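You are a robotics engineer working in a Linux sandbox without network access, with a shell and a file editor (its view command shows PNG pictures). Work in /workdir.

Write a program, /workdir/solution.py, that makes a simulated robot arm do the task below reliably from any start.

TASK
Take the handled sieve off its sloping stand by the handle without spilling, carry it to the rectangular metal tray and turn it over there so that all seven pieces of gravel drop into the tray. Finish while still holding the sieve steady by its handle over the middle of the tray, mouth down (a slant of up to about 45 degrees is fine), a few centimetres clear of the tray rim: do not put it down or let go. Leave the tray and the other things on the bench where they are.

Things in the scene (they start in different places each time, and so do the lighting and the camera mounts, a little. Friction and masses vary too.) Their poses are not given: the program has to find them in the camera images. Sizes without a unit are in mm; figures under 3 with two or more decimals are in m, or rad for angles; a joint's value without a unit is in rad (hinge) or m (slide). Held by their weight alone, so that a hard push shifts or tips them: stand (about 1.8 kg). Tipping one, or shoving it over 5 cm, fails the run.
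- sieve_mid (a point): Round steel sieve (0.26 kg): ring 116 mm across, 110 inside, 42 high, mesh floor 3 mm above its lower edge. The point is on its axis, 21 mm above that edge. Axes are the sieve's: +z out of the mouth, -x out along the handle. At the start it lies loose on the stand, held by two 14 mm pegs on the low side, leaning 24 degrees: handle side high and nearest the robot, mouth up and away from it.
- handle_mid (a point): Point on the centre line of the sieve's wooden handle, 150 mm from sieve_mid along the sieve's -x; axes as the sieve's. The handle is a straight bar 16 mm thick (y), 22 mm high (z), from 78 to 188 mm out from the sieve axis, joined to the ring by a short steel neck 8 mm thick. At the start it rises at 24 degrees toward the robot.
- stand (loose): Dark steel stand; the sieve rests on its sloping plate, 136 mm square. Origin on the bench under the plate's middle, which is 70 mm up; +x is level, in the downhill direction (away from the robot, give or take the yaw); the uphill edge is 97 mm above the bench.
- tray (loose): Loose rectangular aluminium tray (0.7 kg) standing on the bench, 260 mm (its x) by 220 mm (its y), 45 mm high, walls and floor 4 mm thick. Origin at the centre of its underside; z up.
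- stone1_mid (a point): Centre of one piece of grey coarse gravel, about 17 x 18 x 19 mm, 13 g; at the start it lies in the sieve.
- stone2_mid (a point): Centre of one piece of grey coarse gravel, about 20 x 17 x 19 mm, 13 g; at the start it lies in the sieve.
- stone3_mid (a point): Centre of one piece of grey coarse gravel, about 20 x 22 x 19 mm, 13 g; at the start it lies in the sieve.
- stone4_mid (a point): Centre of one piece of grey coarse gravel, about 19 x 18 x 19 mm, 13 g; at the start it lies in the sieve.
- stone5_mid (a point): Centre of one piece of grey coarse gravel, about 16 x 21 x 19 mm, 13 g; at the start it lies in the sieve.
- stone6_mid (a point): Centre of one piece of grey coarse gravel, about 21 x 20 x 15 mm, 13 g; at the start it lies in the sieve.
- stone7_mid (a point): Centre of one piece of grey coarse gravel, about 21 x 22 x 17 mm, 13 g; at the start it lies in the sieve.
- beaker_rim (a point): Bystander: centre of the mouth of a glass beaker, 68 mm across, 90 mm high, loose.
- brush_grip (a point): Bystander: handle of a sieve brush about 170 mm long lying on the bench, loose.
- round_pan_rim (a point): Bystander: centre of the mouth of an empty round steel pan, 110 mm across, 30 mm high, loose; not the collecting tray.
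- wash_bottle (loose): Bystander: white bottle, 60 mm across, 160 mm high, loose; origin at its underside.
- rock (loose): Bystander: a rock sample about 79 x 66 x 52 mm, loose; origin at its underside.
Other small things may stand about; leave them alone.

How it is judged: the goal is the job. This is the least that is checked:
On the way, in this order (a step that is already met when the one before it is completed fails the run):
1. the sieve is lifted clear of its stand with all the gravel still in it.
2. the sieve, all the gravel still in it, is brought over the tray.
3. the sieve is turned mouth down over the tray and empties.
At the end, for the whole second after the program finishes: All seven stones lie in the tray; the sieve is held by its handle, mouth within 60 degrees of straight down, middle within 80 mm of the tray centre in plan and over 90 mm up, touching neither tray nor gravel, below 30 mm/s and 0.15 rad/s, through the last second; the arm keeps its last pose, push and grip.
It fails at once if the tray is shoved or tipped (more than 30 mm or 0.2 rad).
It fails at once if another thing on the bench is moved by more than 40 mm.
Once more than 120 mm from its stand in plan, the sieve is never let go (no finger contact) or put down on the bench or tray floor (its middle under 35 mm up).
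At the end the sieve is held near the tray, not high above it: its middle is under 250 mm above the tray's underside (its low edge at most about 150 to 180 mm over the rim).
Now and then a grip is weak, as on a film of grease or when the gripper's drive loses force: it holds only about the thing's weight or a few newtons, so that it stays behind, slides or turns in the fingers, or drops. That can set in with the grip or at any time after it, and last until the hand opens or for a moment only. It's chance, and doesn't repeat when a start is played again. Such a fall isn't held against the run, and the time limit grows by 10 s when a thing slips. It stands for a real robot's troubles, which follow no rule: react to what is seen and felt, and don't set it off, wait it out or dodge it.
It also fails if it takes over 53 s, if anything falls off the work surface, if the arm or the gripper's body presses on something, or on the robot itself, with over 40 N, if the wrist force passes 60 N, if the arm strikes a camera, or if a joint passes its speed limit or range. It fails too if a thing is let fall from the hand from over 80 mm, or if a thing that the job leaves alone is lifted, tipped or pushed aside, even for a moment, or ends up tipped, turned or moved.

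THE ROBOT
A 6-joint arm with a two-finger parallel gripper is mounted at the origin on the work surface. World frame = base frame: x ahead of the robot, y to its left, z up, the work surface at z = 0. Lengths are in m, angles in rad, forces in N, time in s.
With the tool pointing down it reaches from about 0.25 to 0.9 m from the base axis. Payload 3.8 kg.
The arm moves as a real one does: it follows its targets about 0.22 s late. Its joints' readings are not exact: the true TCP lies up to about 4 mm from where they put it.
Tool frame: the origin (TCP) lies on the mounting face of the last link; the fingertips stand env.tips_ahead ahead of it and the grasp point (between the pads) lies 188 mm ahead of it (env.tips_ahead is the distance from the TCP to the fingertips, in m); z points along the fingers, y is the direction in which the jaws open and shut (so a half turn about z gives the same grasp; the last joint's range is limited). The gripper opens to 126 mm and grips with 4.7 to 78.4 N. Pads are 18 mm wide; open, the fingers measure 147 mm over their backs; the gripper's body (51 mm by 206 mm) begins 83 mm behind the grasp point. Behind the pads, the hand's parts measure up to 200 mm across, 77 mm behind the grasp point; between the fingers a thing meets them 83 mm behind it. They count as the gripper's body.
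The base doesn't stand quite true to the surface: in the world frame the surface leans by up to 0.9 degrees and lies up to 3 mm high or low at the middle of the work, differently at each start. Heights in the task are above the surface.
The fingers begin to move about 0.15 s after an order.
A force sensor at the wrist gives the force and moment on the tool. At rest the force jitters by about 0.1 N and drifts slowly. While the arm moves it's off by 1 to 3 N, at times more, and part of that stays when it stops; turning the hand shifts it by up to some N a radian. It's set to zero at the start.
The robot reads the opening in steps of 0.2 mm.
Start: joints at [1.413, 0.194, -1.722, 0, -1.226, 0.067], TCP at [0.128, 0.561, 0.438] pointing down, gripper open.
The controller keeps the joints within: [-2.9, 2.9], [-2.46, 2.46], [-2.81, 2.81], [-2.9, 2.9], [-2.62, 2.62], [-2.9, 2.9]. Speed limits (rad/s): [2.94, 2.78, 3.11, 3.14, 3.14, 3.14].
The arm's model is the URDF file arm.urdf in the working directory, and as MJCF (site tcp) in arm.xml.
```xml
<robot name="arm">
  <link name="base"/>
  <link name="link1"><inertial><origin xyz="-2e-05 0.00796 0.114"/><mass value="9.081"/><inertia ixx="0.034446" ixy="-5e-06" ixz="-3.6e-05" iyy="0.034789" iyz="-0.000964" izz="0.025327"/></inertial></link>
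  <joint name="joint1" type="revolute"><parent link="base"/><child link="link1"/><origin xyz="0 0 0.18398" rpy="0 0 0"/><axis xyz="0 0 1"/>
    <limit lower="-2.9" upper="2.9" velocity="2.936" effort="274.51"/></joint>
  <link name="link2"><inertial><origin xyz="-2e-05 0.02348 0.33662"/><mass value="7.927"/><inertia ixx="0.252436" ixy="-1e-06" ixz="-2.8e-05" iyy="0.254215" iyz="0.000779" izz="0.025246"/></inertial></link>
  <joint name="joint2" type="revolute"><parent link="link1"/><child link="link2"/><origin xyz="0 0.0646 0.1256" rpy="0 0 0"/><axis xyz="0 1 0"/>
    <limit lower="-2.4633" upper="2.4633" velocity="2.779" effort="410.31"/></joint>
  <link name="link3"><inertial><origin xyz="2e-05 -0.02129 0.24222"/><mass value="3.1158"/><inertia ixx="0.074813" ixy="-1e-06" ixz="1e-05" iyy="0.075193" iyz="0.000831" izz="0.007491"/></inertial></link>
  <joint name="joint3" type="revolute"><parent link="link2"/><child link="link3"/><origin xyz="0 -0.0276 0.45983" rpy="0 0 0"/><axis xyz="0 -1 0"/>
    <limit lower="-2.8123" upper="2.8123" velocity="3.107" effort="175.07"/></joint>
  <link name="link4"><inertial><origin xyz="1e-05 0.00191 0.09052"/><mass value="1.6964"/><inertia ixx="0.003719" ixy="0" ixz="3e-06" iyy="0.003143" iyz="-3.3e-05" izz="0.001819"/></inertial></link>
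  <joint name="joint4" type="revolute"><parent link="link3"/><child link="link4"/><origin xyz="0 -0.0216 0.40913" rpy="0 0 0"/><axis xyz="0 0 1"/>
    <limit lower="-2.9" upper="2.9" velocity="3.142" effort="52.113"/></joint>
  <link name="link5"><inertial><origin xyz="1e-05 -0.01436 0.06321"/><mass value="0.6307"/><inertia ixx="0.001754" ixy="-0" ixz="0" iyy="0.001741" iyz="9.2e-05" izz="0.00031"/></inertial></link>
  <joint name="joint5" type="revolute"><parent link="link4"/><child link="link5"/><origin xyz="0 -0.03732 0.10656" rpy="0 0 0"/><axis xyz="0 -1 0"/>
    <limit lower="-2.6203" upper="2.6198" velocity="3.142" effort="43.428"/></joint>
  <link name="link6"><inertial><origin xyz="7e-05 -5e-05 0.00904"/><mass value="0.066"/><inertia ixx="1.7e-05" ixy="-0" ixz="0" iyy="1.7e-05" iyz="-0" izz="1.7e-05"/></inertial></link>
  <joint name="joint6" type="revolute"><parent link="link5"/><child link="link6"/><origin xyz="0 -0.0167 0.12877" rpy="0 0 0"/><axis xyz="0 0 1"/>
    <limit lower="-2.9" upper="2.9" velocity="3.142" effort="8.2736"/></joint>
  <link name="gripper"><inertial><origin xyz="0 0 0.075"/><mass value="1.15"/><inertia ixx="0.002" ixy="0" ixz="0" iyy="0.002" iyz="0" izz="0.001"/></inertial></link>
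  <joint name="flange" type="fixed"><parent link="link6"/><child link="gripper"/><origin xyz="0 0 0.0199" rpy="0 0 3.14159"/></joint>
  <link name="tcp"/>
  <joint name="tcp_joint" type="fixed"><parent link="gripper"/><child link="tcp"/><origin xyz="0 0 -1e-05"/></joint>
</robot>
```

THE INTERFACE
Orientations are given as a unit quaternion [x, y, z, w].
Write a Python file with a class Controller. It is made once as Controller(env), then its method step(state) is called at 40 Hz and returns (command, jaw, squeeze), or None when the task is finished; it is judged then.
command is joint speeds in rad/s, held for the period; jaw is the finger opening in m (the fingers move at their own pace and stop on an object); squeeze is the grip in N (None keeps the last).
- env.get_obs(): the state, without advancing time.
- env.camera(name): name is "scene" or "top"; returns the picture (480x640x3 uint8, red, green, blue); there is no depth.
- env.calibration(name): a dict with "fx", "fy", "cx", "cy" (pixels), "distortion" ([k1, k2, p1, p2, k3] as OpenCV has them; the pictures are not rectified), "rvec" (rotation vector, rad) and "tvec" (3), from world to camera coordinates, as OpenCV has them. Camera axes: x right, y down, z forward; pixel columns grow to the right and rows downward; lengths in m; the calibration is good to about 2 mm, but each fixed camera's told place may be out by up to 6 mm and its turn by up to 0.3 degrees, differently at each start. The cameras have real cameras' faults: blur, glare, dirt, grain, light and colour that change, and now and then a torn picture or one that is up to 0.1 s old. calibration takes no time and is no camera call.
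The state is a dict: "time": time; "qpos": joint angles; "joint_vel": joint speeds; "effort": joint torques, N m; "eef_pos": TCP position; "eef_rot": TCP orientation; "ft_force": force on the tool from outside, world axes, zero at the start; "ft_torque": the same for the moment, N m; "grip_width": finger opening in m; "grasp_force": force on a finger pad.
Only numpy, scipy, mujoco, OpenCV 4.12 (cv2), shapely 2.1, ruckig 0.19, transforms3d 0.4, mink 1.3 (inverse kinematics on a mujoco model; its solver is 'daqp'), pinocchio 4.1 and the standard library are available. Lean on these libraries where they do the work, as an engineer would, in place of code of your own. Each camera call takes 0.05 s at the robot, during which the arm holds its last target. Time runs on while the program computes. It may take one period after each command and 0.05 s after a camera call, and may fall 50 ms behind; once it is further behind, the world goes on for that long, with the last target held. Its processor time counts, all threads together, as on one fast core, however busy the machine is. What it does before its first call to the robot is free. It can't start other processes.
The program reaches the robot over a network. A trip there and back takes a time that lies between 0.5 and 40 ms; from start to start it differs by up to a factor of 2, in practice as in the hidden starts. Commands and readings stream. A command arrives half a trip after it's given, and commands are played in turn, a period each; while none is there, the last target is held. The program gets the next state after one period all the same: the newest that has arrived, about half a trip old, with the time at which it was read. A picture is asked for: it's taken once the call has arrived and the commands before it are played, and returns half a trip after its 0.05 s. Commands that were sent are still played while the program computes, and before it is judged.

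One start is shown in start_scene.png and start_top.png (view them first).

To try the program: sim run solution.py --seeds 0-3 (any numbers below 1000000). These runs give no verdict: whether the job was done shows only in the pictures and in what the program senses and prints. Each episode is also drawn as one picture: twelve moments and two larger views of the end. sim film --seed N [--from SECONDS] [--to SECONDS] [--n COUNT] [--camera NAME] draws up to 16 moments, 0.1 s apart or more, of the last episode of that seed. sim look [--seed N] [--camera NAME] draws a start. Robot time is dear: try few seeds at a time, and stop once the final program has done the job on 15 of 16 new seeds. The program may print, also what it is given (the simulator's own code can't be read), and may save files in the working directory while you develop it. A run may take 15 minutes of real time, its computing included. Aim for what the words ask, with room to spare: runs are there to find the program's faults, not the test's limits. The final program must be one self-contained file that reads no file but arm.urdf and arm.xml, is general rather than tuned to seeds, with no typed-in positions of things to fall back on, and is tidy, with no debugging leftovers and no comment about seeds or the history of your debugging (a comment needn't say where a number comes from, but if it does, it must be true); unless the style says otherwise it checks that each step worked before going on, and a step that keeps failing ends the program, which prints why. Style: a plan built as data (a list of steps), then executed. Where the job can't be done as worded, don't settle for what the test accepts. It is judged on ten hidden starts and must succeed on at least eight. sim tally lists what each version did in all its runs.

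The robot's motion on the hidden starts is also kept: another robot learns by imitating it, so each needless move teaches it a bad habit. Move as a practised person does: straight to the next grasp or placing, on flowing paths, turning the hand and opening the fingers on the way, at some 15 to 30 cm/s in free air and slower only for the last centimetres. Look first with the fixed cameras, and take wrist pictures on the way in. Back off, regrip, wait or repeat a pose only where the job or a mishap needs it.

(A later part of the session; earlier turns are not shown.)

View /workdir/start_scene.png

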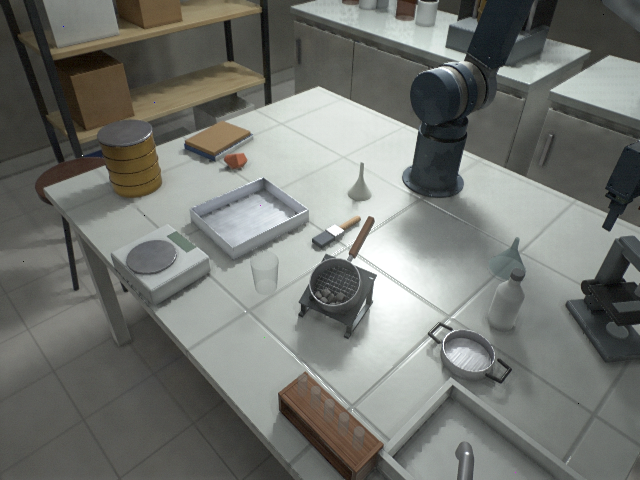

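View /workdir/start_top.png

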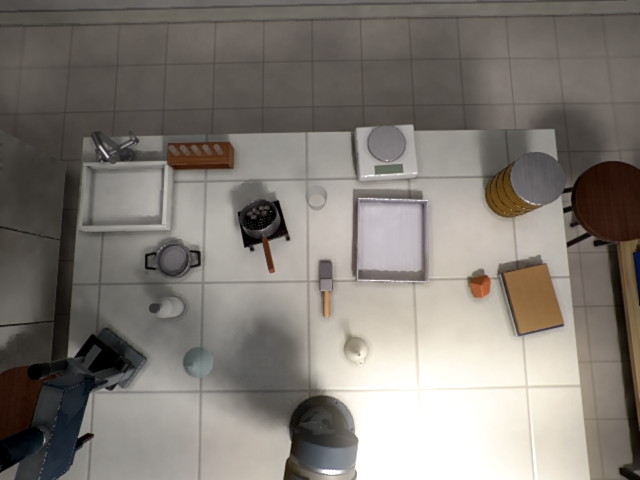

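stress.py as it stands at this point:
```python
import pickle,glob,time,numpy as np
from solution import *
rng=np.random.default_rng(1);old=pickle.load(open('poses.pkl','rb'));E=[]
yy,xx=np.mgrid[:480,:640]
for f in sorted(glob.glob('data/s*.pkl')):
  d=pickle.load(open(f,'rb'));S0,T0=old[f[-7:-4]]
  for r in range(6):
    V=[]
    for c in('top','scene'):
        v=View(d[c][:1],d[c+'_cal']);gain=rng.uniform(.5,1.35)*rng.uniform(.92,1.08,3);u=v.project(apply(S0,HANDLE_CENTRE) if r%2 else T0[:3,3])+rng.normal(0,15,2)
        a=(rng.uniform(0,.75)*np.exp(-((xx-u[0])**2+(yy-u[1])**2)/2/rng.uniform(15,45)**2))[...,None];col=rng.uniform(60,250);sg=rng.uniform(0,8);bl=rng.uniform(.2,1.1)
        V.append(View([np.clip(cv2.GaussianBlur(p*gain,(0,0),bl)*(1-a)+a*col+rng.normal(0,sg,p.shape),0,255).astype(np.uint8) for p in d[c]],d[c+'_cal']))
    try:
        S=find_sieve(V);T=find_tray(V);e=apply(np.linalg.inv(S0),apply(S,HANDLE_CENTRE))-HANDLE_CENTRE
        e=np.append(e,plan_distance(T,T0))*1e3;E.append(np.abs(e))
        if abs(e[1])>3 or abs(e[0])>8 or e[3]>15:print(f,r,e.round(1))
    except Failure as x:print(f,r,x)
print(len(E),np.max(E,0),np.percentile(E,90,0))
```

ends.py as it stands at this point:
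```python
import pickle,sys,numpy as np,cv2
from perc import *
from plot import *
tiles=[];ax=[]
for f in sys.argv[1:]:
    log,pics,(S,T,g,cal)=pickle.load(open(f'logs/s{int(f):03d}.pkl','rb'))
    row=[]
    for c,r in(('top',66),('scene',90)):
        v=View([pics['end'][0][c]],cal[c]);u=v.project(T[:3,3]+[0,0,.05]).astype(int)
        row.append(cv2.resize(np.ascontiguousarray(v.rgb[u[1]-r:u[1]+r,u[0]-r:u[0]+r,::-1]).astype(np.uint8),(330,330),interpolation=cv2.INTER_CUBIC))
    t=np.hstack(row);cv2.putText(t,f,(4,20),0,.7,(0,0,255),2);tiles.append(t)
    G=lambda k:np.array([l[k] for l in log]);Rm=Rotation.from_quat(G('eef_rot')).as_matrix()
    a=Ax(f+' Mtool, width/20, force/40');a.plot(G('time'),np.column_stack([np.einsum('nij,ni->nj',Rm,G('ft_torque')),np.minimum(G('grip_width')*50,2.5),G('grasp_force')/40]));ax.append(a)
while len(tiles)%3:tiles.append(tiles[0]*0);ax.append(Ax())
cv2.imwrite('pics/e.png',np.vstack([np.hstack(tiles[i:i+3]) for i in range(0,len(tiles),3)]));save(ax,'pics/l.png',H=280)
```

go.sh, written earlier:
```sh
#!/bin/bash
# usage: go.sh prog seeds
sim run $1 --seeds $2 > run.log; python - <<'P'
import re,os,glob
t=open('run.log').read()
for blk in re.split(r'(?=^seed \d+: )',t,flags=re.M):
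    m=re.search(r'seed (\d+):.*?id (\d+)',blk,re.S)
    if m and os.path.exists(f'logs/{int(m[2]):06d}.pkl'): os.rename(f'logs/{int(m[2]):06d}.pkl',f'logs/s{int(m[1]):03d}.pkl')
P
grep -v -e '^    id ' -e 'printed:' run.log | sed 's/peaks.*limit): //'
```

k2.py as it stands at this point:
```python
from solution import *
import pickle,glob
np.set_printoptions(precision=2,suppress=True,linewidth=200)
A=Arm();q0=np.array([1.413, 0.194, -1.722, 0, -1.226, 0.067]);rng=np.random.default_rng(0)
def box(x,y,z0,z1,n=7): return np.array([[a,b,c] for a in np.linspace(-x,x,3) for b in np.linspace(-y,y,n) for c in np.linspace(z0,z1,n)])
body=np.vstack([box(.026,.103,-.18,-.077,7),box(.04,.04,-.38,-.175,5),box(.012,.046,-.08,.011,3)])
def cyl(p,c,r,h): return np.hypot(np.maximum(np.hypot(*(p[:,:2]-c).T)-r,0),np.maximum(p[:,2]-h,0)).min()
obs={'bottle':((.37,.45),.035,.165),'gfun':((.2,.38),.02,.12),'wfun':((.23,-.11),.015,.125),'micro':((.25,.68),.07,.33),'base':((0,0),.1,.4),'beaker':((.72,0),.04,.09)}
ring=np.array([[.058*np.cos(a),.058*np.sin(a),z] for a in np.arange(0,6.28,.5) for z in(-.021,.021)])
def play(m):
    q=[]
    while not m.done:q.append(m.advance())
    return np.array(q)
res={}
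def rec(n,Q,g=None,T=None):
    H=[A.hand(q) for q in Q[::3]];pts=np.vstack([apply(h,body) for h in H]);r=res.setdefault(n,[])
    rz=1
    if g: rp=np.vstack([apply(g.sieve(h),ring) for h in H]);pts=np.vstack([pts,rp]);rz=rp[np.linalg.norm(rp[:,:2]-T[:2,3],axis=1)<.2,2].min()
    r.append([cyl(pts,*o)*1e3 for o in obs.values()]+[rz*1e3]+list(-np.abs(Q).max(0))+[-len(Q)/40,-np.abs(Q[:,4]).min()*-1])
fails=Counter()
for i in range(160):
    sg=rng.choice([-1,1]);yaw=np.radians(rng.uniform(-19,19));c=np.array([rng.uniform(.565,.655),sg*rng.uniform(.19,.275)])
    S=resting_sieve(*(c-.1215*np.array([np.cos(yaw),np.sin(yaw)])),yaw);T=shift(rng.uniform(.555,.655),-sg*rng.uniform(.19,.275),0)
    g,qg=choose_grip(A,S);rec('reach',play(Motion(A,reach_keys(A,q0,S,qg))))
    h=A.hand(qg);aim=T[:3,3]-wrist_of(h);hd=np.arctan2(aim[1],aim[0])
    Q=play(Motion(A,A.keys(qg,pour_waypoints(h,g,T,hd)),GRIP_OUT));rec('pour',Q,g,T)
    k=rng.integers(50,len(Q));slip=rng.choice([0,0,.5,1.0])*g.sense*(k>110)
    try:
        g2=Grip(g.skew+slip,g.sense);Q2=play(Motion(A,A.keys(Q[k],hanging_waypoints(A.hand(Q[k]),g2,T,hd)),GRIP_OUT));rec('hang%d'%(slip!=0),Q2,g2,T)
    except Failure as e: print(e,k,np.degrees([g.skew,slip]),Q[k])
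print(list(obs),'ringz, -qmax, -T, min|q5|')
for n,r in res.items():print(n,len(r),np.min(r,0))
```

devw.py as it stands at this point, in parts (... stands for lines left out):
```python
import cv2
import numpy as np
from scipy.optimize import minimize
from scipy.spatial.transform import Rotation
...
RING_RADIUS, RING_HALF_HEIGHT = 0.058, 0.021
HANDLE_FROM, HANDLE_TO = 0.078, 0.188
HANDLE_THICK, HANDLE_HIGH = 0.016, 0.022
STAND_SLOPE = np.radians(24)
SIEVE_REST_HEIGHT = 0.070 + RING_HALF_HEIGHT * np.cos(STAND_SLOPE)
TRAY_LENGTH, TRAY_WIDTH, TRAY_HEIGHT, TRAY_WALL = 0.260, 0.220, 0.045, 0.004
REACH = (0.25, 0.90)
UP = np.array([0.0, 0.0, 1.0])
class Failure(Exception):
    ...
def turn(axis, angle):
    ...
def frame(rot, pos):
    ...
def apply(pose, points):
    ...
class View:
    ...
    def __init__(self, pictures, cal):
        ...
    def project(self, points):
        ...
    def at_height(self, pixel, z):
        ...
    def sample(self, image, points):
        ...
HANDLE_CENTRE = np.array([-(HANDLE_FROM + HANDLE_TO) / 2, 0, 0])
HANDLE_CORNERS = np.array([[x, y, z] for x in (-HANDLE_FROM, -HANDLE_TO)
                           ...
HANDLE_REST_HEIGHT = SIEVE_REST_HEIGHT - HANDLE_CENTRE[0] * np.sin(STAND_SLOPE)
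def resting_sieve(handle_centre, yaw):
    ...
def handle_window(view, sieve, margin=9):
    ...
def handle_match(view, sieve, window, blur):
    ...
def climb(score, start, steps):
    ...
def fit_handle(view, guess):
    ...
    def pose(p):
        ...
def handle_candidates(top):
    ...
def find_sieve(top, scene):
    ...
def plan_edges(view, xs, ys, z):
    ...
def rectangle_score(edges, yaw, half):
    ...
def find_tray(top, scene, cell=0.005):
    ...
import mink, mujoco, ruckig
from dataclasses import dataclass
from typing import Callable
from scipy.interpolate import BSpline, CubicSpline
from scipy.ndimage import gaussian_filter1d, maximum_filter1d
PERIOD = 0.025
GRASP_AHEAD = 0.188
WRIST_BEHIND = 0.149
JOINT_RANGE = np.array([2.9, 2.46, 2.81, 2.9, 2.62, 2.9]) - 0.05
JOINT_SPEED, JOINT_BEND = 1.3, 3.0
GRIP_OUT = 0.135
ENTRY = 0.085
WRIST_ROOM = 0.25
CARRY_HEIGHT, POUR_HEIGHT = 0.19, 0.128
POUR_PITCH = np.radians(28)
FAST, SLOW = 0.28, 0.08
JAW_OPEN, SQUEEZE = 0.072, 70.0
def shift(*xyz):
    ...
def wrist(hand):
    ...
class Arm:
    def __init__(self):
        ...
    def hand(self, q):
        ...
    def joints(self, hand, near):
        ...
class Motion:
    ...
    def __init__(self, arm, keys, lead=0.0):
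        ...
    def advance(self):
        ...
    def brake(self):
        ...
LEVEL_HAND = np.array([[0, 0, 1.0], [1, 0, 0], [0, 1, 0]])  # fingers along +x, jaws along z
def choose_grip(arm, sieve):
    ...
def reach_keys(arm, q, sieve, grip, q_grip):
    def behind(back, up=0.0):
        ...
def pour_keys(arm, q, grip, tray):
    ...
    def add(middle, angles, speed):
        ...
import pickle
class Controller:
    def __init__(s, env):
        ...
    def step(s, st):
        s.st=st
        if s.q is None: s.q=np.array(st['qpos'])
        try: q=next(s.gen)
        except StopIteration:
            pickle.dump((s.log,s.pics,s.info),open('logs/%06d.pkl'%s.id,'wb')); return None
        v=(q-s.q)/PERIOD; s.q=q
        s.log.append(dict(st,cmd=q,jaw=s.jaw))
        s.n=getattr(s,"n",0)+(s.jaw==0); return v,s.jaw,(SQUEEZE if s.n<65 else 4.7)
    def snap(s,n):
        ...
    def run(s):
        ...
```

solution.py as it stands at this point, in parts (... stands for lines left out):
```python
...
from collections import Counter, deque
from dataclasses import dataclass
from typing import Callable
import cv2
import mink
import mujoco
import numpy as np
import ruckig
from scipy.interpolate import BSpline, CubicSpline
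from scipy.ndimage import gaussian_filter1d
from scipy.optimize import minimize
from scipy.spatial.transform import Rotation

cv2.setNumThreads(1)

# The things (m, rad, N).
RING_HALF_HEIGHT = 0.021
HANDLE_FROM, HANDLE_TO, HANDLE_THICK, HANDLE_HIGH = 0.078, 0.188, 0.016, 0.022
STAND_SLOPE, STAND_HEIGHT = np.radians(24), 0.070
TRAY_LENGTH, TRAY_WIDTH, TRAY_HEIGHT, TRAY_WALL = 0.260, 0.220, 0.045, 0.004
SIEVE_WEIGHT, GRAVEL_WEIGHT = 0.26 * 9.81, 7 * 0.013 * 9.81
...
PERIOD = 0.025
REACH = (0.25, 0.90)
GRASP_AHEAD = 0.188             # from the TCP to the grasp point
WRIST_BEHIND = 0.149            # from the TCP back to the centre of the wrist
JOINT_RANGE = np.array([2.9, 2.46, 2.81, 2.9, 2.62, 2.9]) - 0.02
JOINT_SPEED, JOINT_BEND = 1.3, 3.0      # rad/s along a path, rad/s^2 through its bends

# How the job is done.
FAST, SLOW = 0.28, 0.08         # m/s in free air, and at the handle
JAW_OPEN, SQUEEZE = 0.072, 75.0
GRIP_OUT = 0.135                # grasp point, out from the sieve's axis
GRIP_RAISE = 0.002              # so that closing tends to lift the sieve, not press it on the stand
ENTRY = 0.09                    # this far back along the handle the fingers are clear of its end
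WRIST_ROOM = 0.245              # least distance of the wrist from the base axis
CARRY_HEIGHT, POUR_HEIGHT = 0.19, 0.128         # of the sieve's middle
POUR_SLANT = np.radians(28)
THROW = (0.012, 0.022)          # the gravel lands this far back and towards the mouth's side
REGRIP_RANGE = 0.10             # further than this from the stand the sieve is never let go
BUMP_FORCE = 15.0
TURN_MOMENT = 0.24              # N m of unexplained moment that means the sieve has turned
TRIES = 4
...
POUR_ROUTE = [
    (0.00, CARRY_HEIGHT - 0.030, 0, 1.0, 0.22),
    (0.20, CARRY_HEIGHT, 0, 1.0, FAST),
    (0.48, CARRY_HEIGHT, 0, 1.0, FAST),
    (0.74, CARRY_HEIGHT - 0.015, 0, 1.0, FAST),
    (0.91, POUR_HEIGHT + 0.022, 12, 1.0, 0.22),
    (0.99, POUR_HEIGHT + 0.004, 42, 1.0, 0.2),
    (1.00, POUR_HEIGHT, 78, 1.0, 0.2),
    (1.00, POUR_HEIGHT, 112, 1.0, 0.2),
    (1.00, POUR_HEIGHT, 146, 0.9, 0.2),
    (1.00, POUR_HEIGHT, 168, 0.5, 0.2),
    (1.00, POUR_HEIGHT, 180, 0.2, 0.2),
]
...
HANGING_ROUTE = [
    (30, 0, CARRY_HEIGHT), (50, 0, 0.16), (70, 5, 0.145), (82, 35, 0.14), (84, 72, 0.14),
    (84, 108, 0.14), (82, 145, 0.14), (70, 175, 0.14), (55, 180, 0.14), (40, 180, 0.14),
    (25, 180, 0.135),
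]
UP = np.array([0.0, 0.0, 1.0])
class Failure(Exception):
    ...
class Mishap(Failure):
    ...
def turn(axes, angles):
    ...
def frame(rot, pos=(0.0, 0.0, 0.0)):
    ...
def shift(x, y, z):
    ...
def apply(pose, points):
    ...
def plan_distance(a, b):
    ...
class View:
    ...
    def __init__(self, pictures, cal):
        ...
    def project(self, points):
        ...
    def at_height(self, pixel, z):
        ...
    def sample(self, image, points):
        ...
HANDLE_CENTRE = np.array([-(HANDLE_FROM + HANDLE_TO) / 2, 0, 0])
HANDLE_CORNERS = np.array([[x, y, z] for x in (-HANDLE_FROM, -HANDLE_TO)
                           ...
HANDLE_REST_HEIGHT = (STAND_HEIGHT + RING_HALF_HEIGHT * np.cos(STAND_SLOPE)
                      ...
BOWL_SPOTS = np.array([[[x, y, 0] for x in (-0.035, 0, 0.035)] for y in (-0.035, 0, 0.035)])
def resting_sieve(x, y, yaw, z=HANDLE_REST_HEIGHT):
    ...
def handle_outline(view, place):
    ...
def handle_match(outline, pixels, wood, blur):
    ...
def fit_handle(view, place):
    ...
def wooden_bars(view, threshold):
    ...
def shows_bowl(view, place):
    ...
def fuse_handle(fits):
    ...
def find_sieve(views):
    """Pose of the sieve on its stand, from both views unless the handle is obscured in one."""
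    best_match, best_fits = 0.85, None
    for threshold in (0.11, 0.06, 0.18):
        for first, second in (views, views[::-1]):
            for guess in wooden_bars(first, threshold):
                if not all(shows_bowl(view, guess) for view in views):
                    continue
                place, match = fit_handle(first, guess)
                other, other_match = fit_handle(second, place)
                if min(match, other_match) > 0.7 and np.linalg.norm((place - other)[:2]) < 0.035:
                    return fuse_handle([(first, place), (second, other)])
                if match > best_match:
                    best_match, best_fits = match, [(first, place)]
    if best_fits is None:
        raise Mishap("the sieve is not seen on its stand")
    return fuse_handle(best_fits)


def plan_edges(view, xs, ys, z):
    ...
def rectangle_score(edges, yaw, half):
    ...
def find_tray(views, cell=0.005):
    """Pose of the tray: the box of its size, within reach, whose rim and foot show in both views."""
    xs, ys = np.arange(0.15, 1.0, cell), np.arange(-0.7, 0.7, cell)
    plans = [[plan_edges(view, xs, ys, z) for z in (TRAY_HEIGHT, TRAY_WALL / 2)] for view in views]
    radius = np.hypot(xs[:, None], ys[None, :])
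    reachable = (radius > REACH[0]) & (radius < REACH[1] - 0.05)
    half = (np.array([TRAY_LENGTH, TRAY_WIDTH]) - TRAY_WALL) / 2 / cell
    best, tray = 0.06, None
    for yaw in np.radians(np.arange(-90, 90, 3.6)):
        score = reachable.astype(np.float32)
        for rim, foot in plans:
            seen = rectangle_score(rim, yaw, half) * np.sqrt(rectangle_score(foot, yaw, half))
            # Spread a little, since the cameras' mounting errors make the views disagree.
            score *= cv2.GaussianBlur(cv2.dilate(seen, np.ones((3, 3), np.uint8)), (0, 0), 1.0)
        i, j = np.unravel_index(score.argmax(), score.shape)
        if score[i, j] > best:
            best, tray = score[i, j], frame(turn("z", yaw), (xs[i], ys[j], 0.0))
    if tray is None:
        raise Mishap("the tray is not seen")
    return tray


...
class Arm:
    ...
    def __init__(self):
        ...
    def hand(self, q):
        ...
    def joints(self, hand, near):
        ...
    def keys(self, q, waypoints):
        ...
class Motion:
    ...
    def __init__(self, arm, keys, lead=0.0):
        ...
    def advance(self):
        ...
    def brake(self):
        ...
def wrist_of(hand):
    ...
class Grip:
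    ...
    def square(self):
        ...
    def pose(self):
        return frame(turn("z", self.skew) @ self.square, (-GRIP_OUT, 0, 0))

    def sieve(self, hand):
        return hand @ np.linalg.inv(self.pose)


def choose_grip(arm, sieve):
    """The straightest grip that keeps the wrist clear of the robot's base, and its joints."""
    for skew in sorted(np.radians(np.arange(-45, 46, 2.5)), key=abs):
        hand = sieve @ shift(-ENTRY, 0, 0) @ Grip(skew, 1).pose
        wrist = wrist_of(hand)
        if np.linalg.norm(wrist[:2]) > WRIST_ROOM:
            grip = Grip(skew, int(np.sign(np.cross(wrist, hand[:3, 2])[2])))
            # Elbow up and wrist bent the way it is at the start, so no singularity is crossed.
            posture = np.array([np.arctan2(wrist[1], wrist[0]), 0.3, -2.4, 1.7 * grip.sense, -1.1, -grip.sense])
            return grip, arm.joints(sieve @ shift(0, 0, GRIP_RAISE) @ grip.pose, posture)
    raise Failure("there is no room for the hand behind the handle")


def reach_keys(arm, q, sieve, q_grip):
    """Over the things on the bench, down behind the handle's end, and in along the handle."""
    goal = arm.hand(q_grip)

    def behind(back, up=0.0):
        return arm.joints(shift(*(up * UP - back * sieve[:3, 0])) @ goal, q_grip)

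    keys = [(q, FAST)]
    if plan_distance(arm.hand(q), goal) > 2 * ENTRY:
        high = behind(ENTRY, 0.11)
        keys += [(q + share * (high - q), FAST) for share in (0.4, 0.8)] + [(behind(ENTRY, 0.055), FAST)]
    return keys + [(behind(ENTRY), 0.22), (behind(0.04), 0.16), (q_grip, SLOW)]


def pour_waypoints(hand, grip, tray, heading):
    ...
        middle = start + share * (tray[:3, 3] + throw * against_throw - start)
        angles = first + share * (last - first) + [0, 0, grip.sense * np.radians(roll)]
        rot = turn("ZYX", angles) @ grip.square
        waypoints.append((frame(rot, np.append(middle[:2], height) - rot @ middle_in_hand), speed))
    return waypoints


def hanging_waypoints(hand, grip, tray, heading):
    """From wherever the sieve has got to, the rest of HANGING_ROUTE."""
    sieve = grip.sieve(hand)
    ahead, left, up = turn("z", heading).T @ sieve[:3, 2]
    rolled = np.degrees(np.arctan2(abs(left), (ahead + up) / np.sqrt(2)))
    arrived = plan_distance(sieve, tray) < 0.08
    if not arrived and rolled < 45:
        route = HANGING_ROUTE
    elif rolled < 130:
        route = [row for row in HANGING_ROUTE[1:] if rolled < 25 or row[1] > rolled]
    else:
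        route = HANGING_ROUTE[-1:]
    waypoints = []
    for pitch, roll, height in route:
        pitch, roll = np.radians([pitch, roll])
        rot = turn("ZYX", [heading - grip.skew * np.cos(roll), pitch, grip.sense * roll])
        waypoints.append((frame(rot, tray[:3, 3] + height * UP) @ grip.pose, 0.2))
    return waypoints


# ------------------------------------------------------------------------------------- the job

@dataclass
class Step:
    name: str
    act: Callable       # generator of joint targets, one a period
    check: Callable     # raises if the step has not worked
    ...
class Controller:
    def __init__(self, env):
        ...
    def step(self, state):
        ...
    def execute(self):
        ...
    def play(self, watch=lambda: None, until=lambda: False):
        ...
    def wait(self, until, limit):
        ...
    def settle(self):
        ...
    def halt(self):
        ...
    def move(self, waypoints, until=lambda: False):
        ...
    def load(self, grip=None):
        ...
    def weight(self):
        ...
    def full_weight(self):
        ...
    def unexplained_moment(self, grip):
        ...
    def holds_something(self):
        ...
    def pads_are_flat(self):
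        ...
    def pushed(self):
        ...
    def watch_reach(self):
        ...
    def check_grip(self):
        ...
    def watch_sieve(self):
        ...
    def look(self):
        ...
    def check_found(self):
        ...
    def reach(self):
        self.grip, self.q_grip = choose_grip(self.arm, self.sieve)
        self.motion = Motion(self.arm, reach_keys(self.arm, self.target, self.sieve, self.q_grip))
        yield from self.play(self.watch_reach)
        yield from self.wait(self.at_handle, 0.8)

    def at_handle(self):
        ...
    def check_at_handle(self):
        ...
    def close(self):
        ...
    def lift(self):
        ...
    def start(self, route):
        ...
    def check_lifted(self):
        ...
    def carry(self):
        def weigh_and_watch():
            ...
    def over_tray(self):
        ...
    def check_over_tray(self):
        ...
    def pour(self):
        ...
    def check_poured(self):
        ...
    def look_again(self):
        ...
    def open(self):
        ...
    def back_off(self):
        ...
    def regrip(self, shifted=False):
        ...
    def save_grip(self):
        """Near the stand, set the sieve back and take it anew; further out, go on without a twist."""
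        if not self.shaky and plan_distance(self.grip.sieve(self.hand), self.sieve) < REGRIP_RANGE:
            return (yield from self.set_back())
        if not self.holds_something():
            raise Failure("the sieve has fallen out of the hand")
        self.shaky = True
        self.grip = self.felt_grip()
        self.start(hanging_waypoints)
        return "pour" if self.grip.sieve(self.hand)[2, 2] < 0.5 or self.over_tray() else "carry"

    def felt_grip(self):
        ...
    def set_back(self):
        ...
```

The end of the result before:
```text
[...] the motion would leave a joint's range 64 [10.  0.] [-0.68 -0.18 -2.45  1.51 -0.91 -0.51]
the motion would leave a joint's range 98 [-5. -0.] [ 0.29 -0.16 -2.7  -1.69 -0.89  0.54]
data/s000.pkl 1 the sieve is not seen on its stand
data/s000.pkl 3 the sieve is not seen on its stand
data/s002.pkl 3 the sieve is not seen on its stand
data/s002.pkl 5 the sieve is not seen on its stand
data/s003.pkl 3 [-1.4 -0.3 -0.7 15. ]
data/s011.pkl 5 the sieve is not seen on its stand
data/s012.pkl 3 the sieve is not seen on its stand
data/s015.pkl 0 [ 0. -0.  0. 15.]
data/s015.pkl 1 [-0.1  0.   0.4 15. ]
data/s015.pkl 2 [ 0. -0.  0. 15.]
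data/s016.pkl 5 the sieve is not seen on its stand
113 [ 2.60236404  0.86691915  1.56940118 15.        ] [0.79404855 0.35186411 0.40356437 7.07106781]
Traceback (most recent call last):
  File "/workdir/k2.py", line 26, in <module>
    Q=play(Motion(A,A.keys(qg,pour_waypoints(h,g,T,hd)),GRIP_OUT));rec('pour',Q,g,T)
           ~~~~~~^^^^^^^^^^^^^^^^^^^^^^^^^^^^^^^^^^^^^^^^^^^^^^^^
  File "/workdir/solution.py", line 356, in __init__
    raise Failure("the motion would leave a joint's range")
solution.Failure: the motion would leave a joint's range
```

```bash
cd /workdir; python - <<'E'
s=open('solution.py').read()
s=s.replace("if not all(shows_bowl(view, guess) for view in views):","if not any(shows_bowl(view, guess) for view in views):")
s=s.replace("if match > best_match:","if match > best_match and shows_bowl(first, place):")
s=s.replace("[heading - grip.skew * np.cos(roll), pitch","[heading - grip.skew * np.cos(roll) + grip.sense * HANGING_SWING * roll / np.pi, pitch")
s=s.replace("\nUP = ","HANGING_SWING = np.radians(40)\n\nUP = ")
open('solution.py','w').write(s)
E
sed -i 's/^res={}/import solution; solution.JOINT_RANGE=solution.JOINT_RANGE+9\nres={}/' k2.py
cat >> k2.py <<'E'
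for n,r in res.items():print(n,len(r),np.percentile(r,10,0))
E
OMP_NUM_THREADS=1 python k2.py; OMP_NUM_THREADS=1 python stress.py
```

```text
['bottle', 'gfun', 'wfun', 'micro', 'base', 'beaker'] ringz, -qmax, -T, min|q5|
reach 160 [  18.09   31.14   25.28   48.03   85.66  195.29 1000.     -1.41   -0.45   -2.74   -2.55   -1.34   -1.36   -5.53    0.76]
pour 160 [ 18.09  49.77  58.1  151.69  53.77  51.08  63.33  -1.17  -0.45  -2.75  -4.55  -1.25  -2.46  -6.25   0.37]
hang1 45 [ 92.53 186.26 125.57 316.92 131.52   8.8   -1.47  -0.33  -0.92  -2.62  -2.35  -1.66  -2.45  -4.83   0.74]
hang0 115 [ 70.18  84.07 108.14 251.01  69.02  30.25  25.99  -1.    -0.73  -2.7   -8.1   -1.65  -4.43  -6.33   0.41]
reach 160 [  42.66   62.49   64.25   48.03   93.89  223.17 1000.     -1.41   -0.34   -2.73   -2.25   -1.26   -1.29   -5.28    0.91]
pour 160 [100.1   94.5   86.71 266.24  92.14  54.26  64.5   -1.11  -0.34  -2.69  -2.26  -1.12  -2.44  -5.15   0.73]
hang1 45 [133.15 244.37 147.33 353.82 152.73  16.83   8.95  -0.31  -0.88  -2.56  -1.98  -1.62  -2.41  -3.17   0.78]
hang0 115 [165.34 271.17 121.34 373.03 106.18  41.2   48.65  -0.62  -0.67  -2.67  -1.88  -1.56  -3.04  -5.67   0.74]
data/s003.pkl 3 [-1.4 -0.3 -0.7 15. ]
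data/s011.pkl 5 the tray is not seen
data/s015.pkl 0 [ 0. -0.  0. 15.]
data/s015.pkl 1 [-0.1  0.   0.4 15. ]
data/s015.pkl 2 [ 0. -0.  0. 15.]
119 [ 2.60236404  0.86691915  1.56940118 15.        ] [0.9947456  0.36185518 0.43463377 7.07106781]
```

```bash
cd /workdir; python - <<'E'
s=open('solution.py').read()
s=s.replace("best, tray = 0.06, None","best, tray = 0.03, None")
s=s.replace("WRIST_ROOM = 0.245              # least distance of the wrist from the base axis","WRIST_ROOM = (0.245, 0.37)      # from the base axis: clear of the base, yet close behind the handle")
s=s.replace("HANGING_SWING = np.radians(40)\n","HANGING_SWING = np.radians(55)  # the share of that turn made by the arm, for the last joint's range\n")
i=s.index("def choose_grip");j=s.index("def reach_keys")
s=s[:i]+'''def choose_grip(arm, sieve, tray):
    """The straightest grip that leaves the wrist room and lets it swing to the tray, and its joints."""
    sense = 1 if np.cross(sieve[:3, 3], tray[:3, 3])[2] > 0 else -1
    for skew in sorted(np.radians(np.arange(-45, 46, 2.5)), key=abs):
        grip = Grip(skew, sense)
        hand = sieve @ shift(-ENTRY, 0, 0) @ grip.pose
        wrist = wrist_of(hand)
        radius = np.linalg.norm(wrist[:2])
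        towards_tray = sense * np.cross(wrist, hand[:3, 2])[2] / radius
        if WRIST_ROOM[0] < radius < WRIST_ROOM[1] and towards_tray > 0.55:
            # Elbow up and wrist bent the way it is at the start, so no singularity is crossed.
            posture = np.array([np.arctan2(wrist[1], wrist[0]), 0.3, -2.4, 1.7 * sense, -1.1, -sense])
            return grip, arm.joints(sieve @ shift(0, 0, GRIP_RAISE) @ grip.pose, posture)
    raise Failure("there is no room for the hand behind the handle")


'''+s[j:]
s=s.replace("choose_grip(self.arm, self.sieve)","choose_grip(self.arm, self.sieve, self.tray)")
i=s.index("def hanging_waypoints");j=s.index("# ------------------------------------------------------------------------------------- the job")
s=s[:i]+'''def roll_made(sieve, heading):
    """How far the sieve has been turned over, in degrees."""
    ahead, left, up = turn("z", heading).T @ sieve[:3, 2]
    return np.degrees(np.arctan2(abs(left), (ahead + up) / np.sqrt(2)))


def hanging_waypoints(hand, grip, tray, heading):
    """From wherever the sieve has got to, the rest of HANGING_ROUTE."""
    sieve = grip.sieve(hand)
    made = roll_made(sieve, heading)
    route = HANGING_ROUTE[1:] if plan_distance(sieve, tray) < 0.08 else HANGING_ROUTE
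    waypoints = []
    for pitch, roll, height in route:
        if made < 45 or roll > made:
            pitch, roll = np.radians([pitch, roll])
            yaw = heading - grip.skew * np.cos(roll) + grip.sense * HANGING_SWING * roll / np.pi
            rot = turn("ZYX", [yaw, pitch, grip.sense * roll])
            waypoints.append((frame(rot, tray[:3, 3] + height * UP) @ grip.pose, 0.2))
    return waypoints


def finishing_waypoints(hand, grip, tray, _heading):
    """For a sieve that is already mouth down: straight to the last pose over the tray's middle."""
    rot = turn("ZYX", [np.arctan2(hand[1, 2], hand[0, 2]), POUR_SLANT, np.pi]) @ grip.square
    middle = tray[:3, 3] + HANGING_ROUTE[-1][2] * UP
    return [(frame(rot, middle - rot @ np.linalg.inv(grip.pose)[:3, 3]), 0.2)]


'''+s[j:]
s=s.replace('''        self.start(hanging_waypoints)
        return "pour" if self.grip.sieve(self.hand)[2, 2] < 0.5 or self.over_tray() else "carry"
''','''        mouth_up = self.grip.sieve(self.hand)[2, 2]
        self.start(finishing_waypoints if mouth_up < -0.55 else hanging_waypoints)
        return "carry" if mouth_up > 0.5 and not self.over_tray() else "pour"
''')
open('solution.py','w').write(s)
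s=open('k2.py').read()
s=s.replace("choose_grip(A,S)","choose_grip(A,S,T)").replace("hanging_waypoints(A","(finishing_waypoints if g2.sieve(A.hand(Q[k]))[2,2]<-.55 else hanging_waypoints)(A").replace("rec('reach'","sk.append(g.skew*g.sense);rec('reach'").replace("fails=Counter()","sk=[]").replace("range(160)","range(300)")
s+="print(np.degrees(np.percentile(sk,[0,10,50,90,100])))\n"
open('k2.py','w').write(s)
E
OMP_NUM_THREADS=1 python k2.py
```

```text
['bottle', 'gfun', 'wfun', 'micro', 'base', 'beaker'] ringz, -qmax, -T, min|q5|
reach 300 [  37.23   19.1    25.28   48.03   85.66  193.   1000.     -1.41   -0.34   -2.74   -2.55   -1.34   -1.38   -5.55    0.76]
pour 300 [ 62.27  33.54  58.1  242.59  71.56  50.16  63.33  -1.21  -0.34  -2.75  -2.55  -1.19  -2.46  -5.28   0.62]
hang1 87 [ 92.53 178.15 114.06 316.92 125.82  19.86 -14.52  -0.41  -1.12  -2.64  -2.35  -1.88  -2.49  -4.83   0.73]
hang0 213 [ 89.87 173.43 108.14 297.92  72.27  30.3   13.36  -0.88  -0.91  -2.73  -2.    -1.8   -2.96  -6.58   0.65]
reach 300 [  44.21   58.42   60.5    48.03   93.92  222.23 1000.     -1.41   -0.32   -2.73   -2.25   -1.25   -1.28   -5.28    0.91]
pour 300 [ 99.99  93.13  84.17 260.65  92.22  54.15  64.58  -1.12  -0.32  -2.7   -2.25  -1.1   -2.44  -5.15   0.73]
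hang1 87 [129.27 242.1  139.24 347.35 150.28  24.04   2.46  -0.3   -1.01  -2.58  -1.95  -1.77  -2.47  -3.3    0.78]
hang0 213 [163.73 267.82 124.81 358.72 106.13  37.98  61.26  -0.56  -0.83  -2.66  -1.87  -1.72  -2.84  -5.22   0.75]
[-17.5  -2.5   0.   22.5  32.5]
```

```bash
cd /workdir; python - <<'E'
s=open('solution.py').read()
s=s.replace("HANGING_SWING = np.radians(55)","HANGING_SWING = np.radians(65)").replace("import Rotation\n","import Rotation, Slerp\n")
i=s.index("def hanging_waypoints");j=s.index("# ------------------------------------------------------------------------------------- the job")
s=s[:i]+'''def steering_waypoints(sieve, poses, grip):
    """The hand's waypoints that take the sieve through some poses, and without a dip to the first."""
    turning = Rotation.from_matrix([sieve[:3, :3], poses[0][:3, :3]])
    count = int((turning[0].inv() * turning[1]).magnitude() / np.radians(18))
    bridge = [frame(Slerp([0, 1], turning)(share).as_matrix(),
                    sieve[:3, 3] + share ** 0.7 * (poses[0] - sieve)[:3, 3])
              for share in np.linspace(0, 1, count + 2)[1:-1]]
    return [(pose @ grip.pose, 0.2) for pose in bridge + poses]


def hanging_waypoints(hand, grip, tray, heading):
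    """From wherever the sieve has got to, the rest of HANGING_ROUTE."""
    sieve = grip.sieve(hand)
    made = roll_made(sieve, heading)
    route = HANGING_ROUTE[1:] if plan_distance(sieve, tray) < 0.08 or made > 20 else HANGING_ROUTE
    poses = []
    for pitch, roll, height in route:
        if made < 45 or roll > made:
            pitch, roll = np.radians([pitch, roll])
            yaw = heading - grip.skew * np.cos(roll) + grip.sense * HANGING_SWING * roll / np.pi
            poses.append(frame(turn("ZYX", [yaw, pitch, grip.sense * roll]), tray[:3, 3] + height * UP))
    return steering_waypoints(sieve, poses, grip)


def finishing_waypoints(hand, grip, tray, _heading):
    """For a sieve that is already mouth down: straight to the last pose over the tray's middle."""
    rot = turn("ZYX", [np.arctan2(hand[1, 2], hand[0, 2]), POUR_SLANT, np.pi]) @ turn("z", -grip.skew)
    return steering_waypoints(grip.sieve(hand), [frame(rot, tray[:3, 3] + HANGING_ROUTE[-1][2] * UP)], grip)


'''+s[j:]
open('solution.py','w').write(s)
E
OMP_NUM_THREADS=1 python k2.py
cat > wrap.py <<'E'

# ---- development wrapper: logging, optional emulated weak drive
import pickle
WEAK=None
_C=Controller
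class Controller(_C):
    def __init__(s,env):
        super().__init__(env); s.log=[]; s.t_grip=None; s.over=False; s.pics={}
    def look(s):
        if not s.pics: s.pics['start']=({c:s.env.camera(c) for c in('top','scene')},s.state)
        return super().look()
    def step(s,st):
        out=super().step(st)
        if out is None:
            cal={c:s.env.calibration(c) for c in('top','scene')}
            i=int(abs(cal["top"]["tvec"][0])*1e7)%1000000; print('id',i)
            s.pics['end']=({c:s.env.camera(c) for c in('top','scene')},st)
            if s.grip:
                P=s.grip.sieve(s.hand);print('end: off %.0f z %.0f slant %.0f skew %.0f full %.2f drop %.2f'%(plan_distance(P,s.tray)*1e3,P[2,3]*1e3,np.degrees(np.arccos(-P[2,2])),np.degrees(s.grip.skew),s.full_weight(),s.full_weight()-s.weight()))
            pickle.dump((s.log,s.pics,(s.sieve,s.tray,s.grip.pose if s.grip else None,cal)),open('logs/%06d.pkl'%i,'wb')); return None
        s.log.append(dict(st,cmd=s.target,jaw=s.jaw))
        if s.t_grip is None and st['grasp_force']>30: s.t_grip=st['time']
        if WEAK and s.t_grip is not None:
            t=st['time']-s.t_grip
            if t>WEAK[0] and s.jaw>0: s.over=True
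            if WEAK[0]<t<WEAK[1] and not s.over: return out[0],out[1],WEAK[2]
        return out
E
mk(){ (cat solution.py; sed "s/^WEAK=None/WEAK=$1/" wrap.py) > $2; }
mk "(0.3,99,16)" devw.py; ./go.sh devw.py 32-32; mk "(1.6,99,14)" devw.py; ./go.sh devw.py 33-34; mk "(3.2,4.2,10)" devw.py; ./go.sh devw.py 35-35;  mk "(0.6,99,5)" devw.py; ./go.sh devw.py 36-36; python ends.py 32 33 34 35 36
```

View /workdir/pics/l.png

View /workdir/pics/e.png

```text
['bottle', 'gfun', 'wfun', 'micro', 'base', 'beaker'] ringz, -qmax, -T, min|q5|
reach 300 [  37.23   19.1    25.28   48.03   85.66  193.   1000.     -1.41   -0.34   -2.74   -2.55   -1.34   -1.38   -5.55    0.76]
pour 300 [ 62.27  33.54  58.1  242.59  71.56  50.16  63.33  -1.21  -0.34  -2.75  -2.55  -1.19  -2.46  -5.28   0.62]
hang1 87 [ 92.53 178.15 114.06 316.93 125.82  29.08 -14.52  -0.41  -1.23  -2.64  -2.17  -2.    -2.49  -4.25   0.73]
hang0 213 [155.08 173.43 108.14 297.92  72.26  30.25  56.83  -0.88  -1.04  -2.73  -2.    -1.93  -2.82  -6.4    0.64]
reach 300 [  44.21   58.42   60.5    48.03   93.92  222.23 1000.     -1.41   -0.32   -2.73   -2.25   -1.25   -1.28   -5.28    0.91]
pour 300 [ 99.99  93.13  84.17 260.65  92.22  54.15  64.58  -1.12  -0.32  -2.7   -2.25  -1.1   -2.44  -5.15   0.73]
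hang1 87 [129.27 242.1  140.35 350.22 150.28  45.4    2.46  -0.3   -1.13  -2.58  -1.95  -1.91  -2.47  -3.21   0.78]
hang0 213 [181.94 276.63 124.81 385.92 106.13  38.1   65.55  -0.56  -0.96  -2.66  -1.87  -1.86  -2.71  -5.08   0.73]
[-17.5  -2.5   0.   22.5  32.5]
seed 32: ran (15.05 s, 0.25 s of it while the program computed)
  {'wrist_N': 5.4, 'joint_speed': 0.41}
    6.4 s, lift: the grip is weak
    done: the emptied sieve is held mouth down over the tray
    end: off 5 z 130 slant 28 skew 15 full 4.12 drop 0.87
seed 32 drawn, picture: /workdir/pics/film_39_32.png
1 run
seed 33: ran (15.22 s, 0.29 s of it while the program computed)
  {'wrist_N': 4.33, 'joint_speed': 0.4}
    8.0 s, carry: the grip is weak
    done: the emptied sieve is held mouth down over the tray
    end: off 1 z 136 slant 25 skew 10 full 3.65 drop 0.89
seed 34: ran (17.07 s, 0.32 s of it while the program computed)
  {'wrist_N': 6.18, 'joint_speed': 0.42}
    5.0 s, lift: the grip is weak
    done: the emptied sieve is held mouth down over the tray
    end: off 6 z 129 slant 28 skew -7 full 3.24 drop 0.80
seed 33 drawn, picture: /workdir/pics/film_41_33.png
seed 34 drawn, picture: /workdir/pics/film_41_34.png
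2 run
seed 35: ran (11.97 s, 0.24 s of it while the program computed)
  {'wrist_N': 10.77, 'joint_speed': 0.38}
    9.8 s, pour: the grip is weak
    10.5 s, pour: the sieve has shifted in the fingers
    stopped at 'pour': the motion would leave a joint's range
    end: off 249 z 169 slant 113 skew 147 full 3.23 drop 23.32
seed 35 drawn, picture: /workdir/pics/film_42_35.png
1 run
seed 36: ran (18.53 s, 0.32 s of it while the program computed)
  {'wrist_N': 6.85, 'joint_speed': 0.42}
    5.5 s, lift: the grip is weak
    done: the emptied sieve is held mouth down over the tray
    end: off 5 z 130 slant 28 skew 0 full 4.06 drop 0.90
seed 36 drawn, picture: /workdir/pics/film_43_36.png
1 run
```

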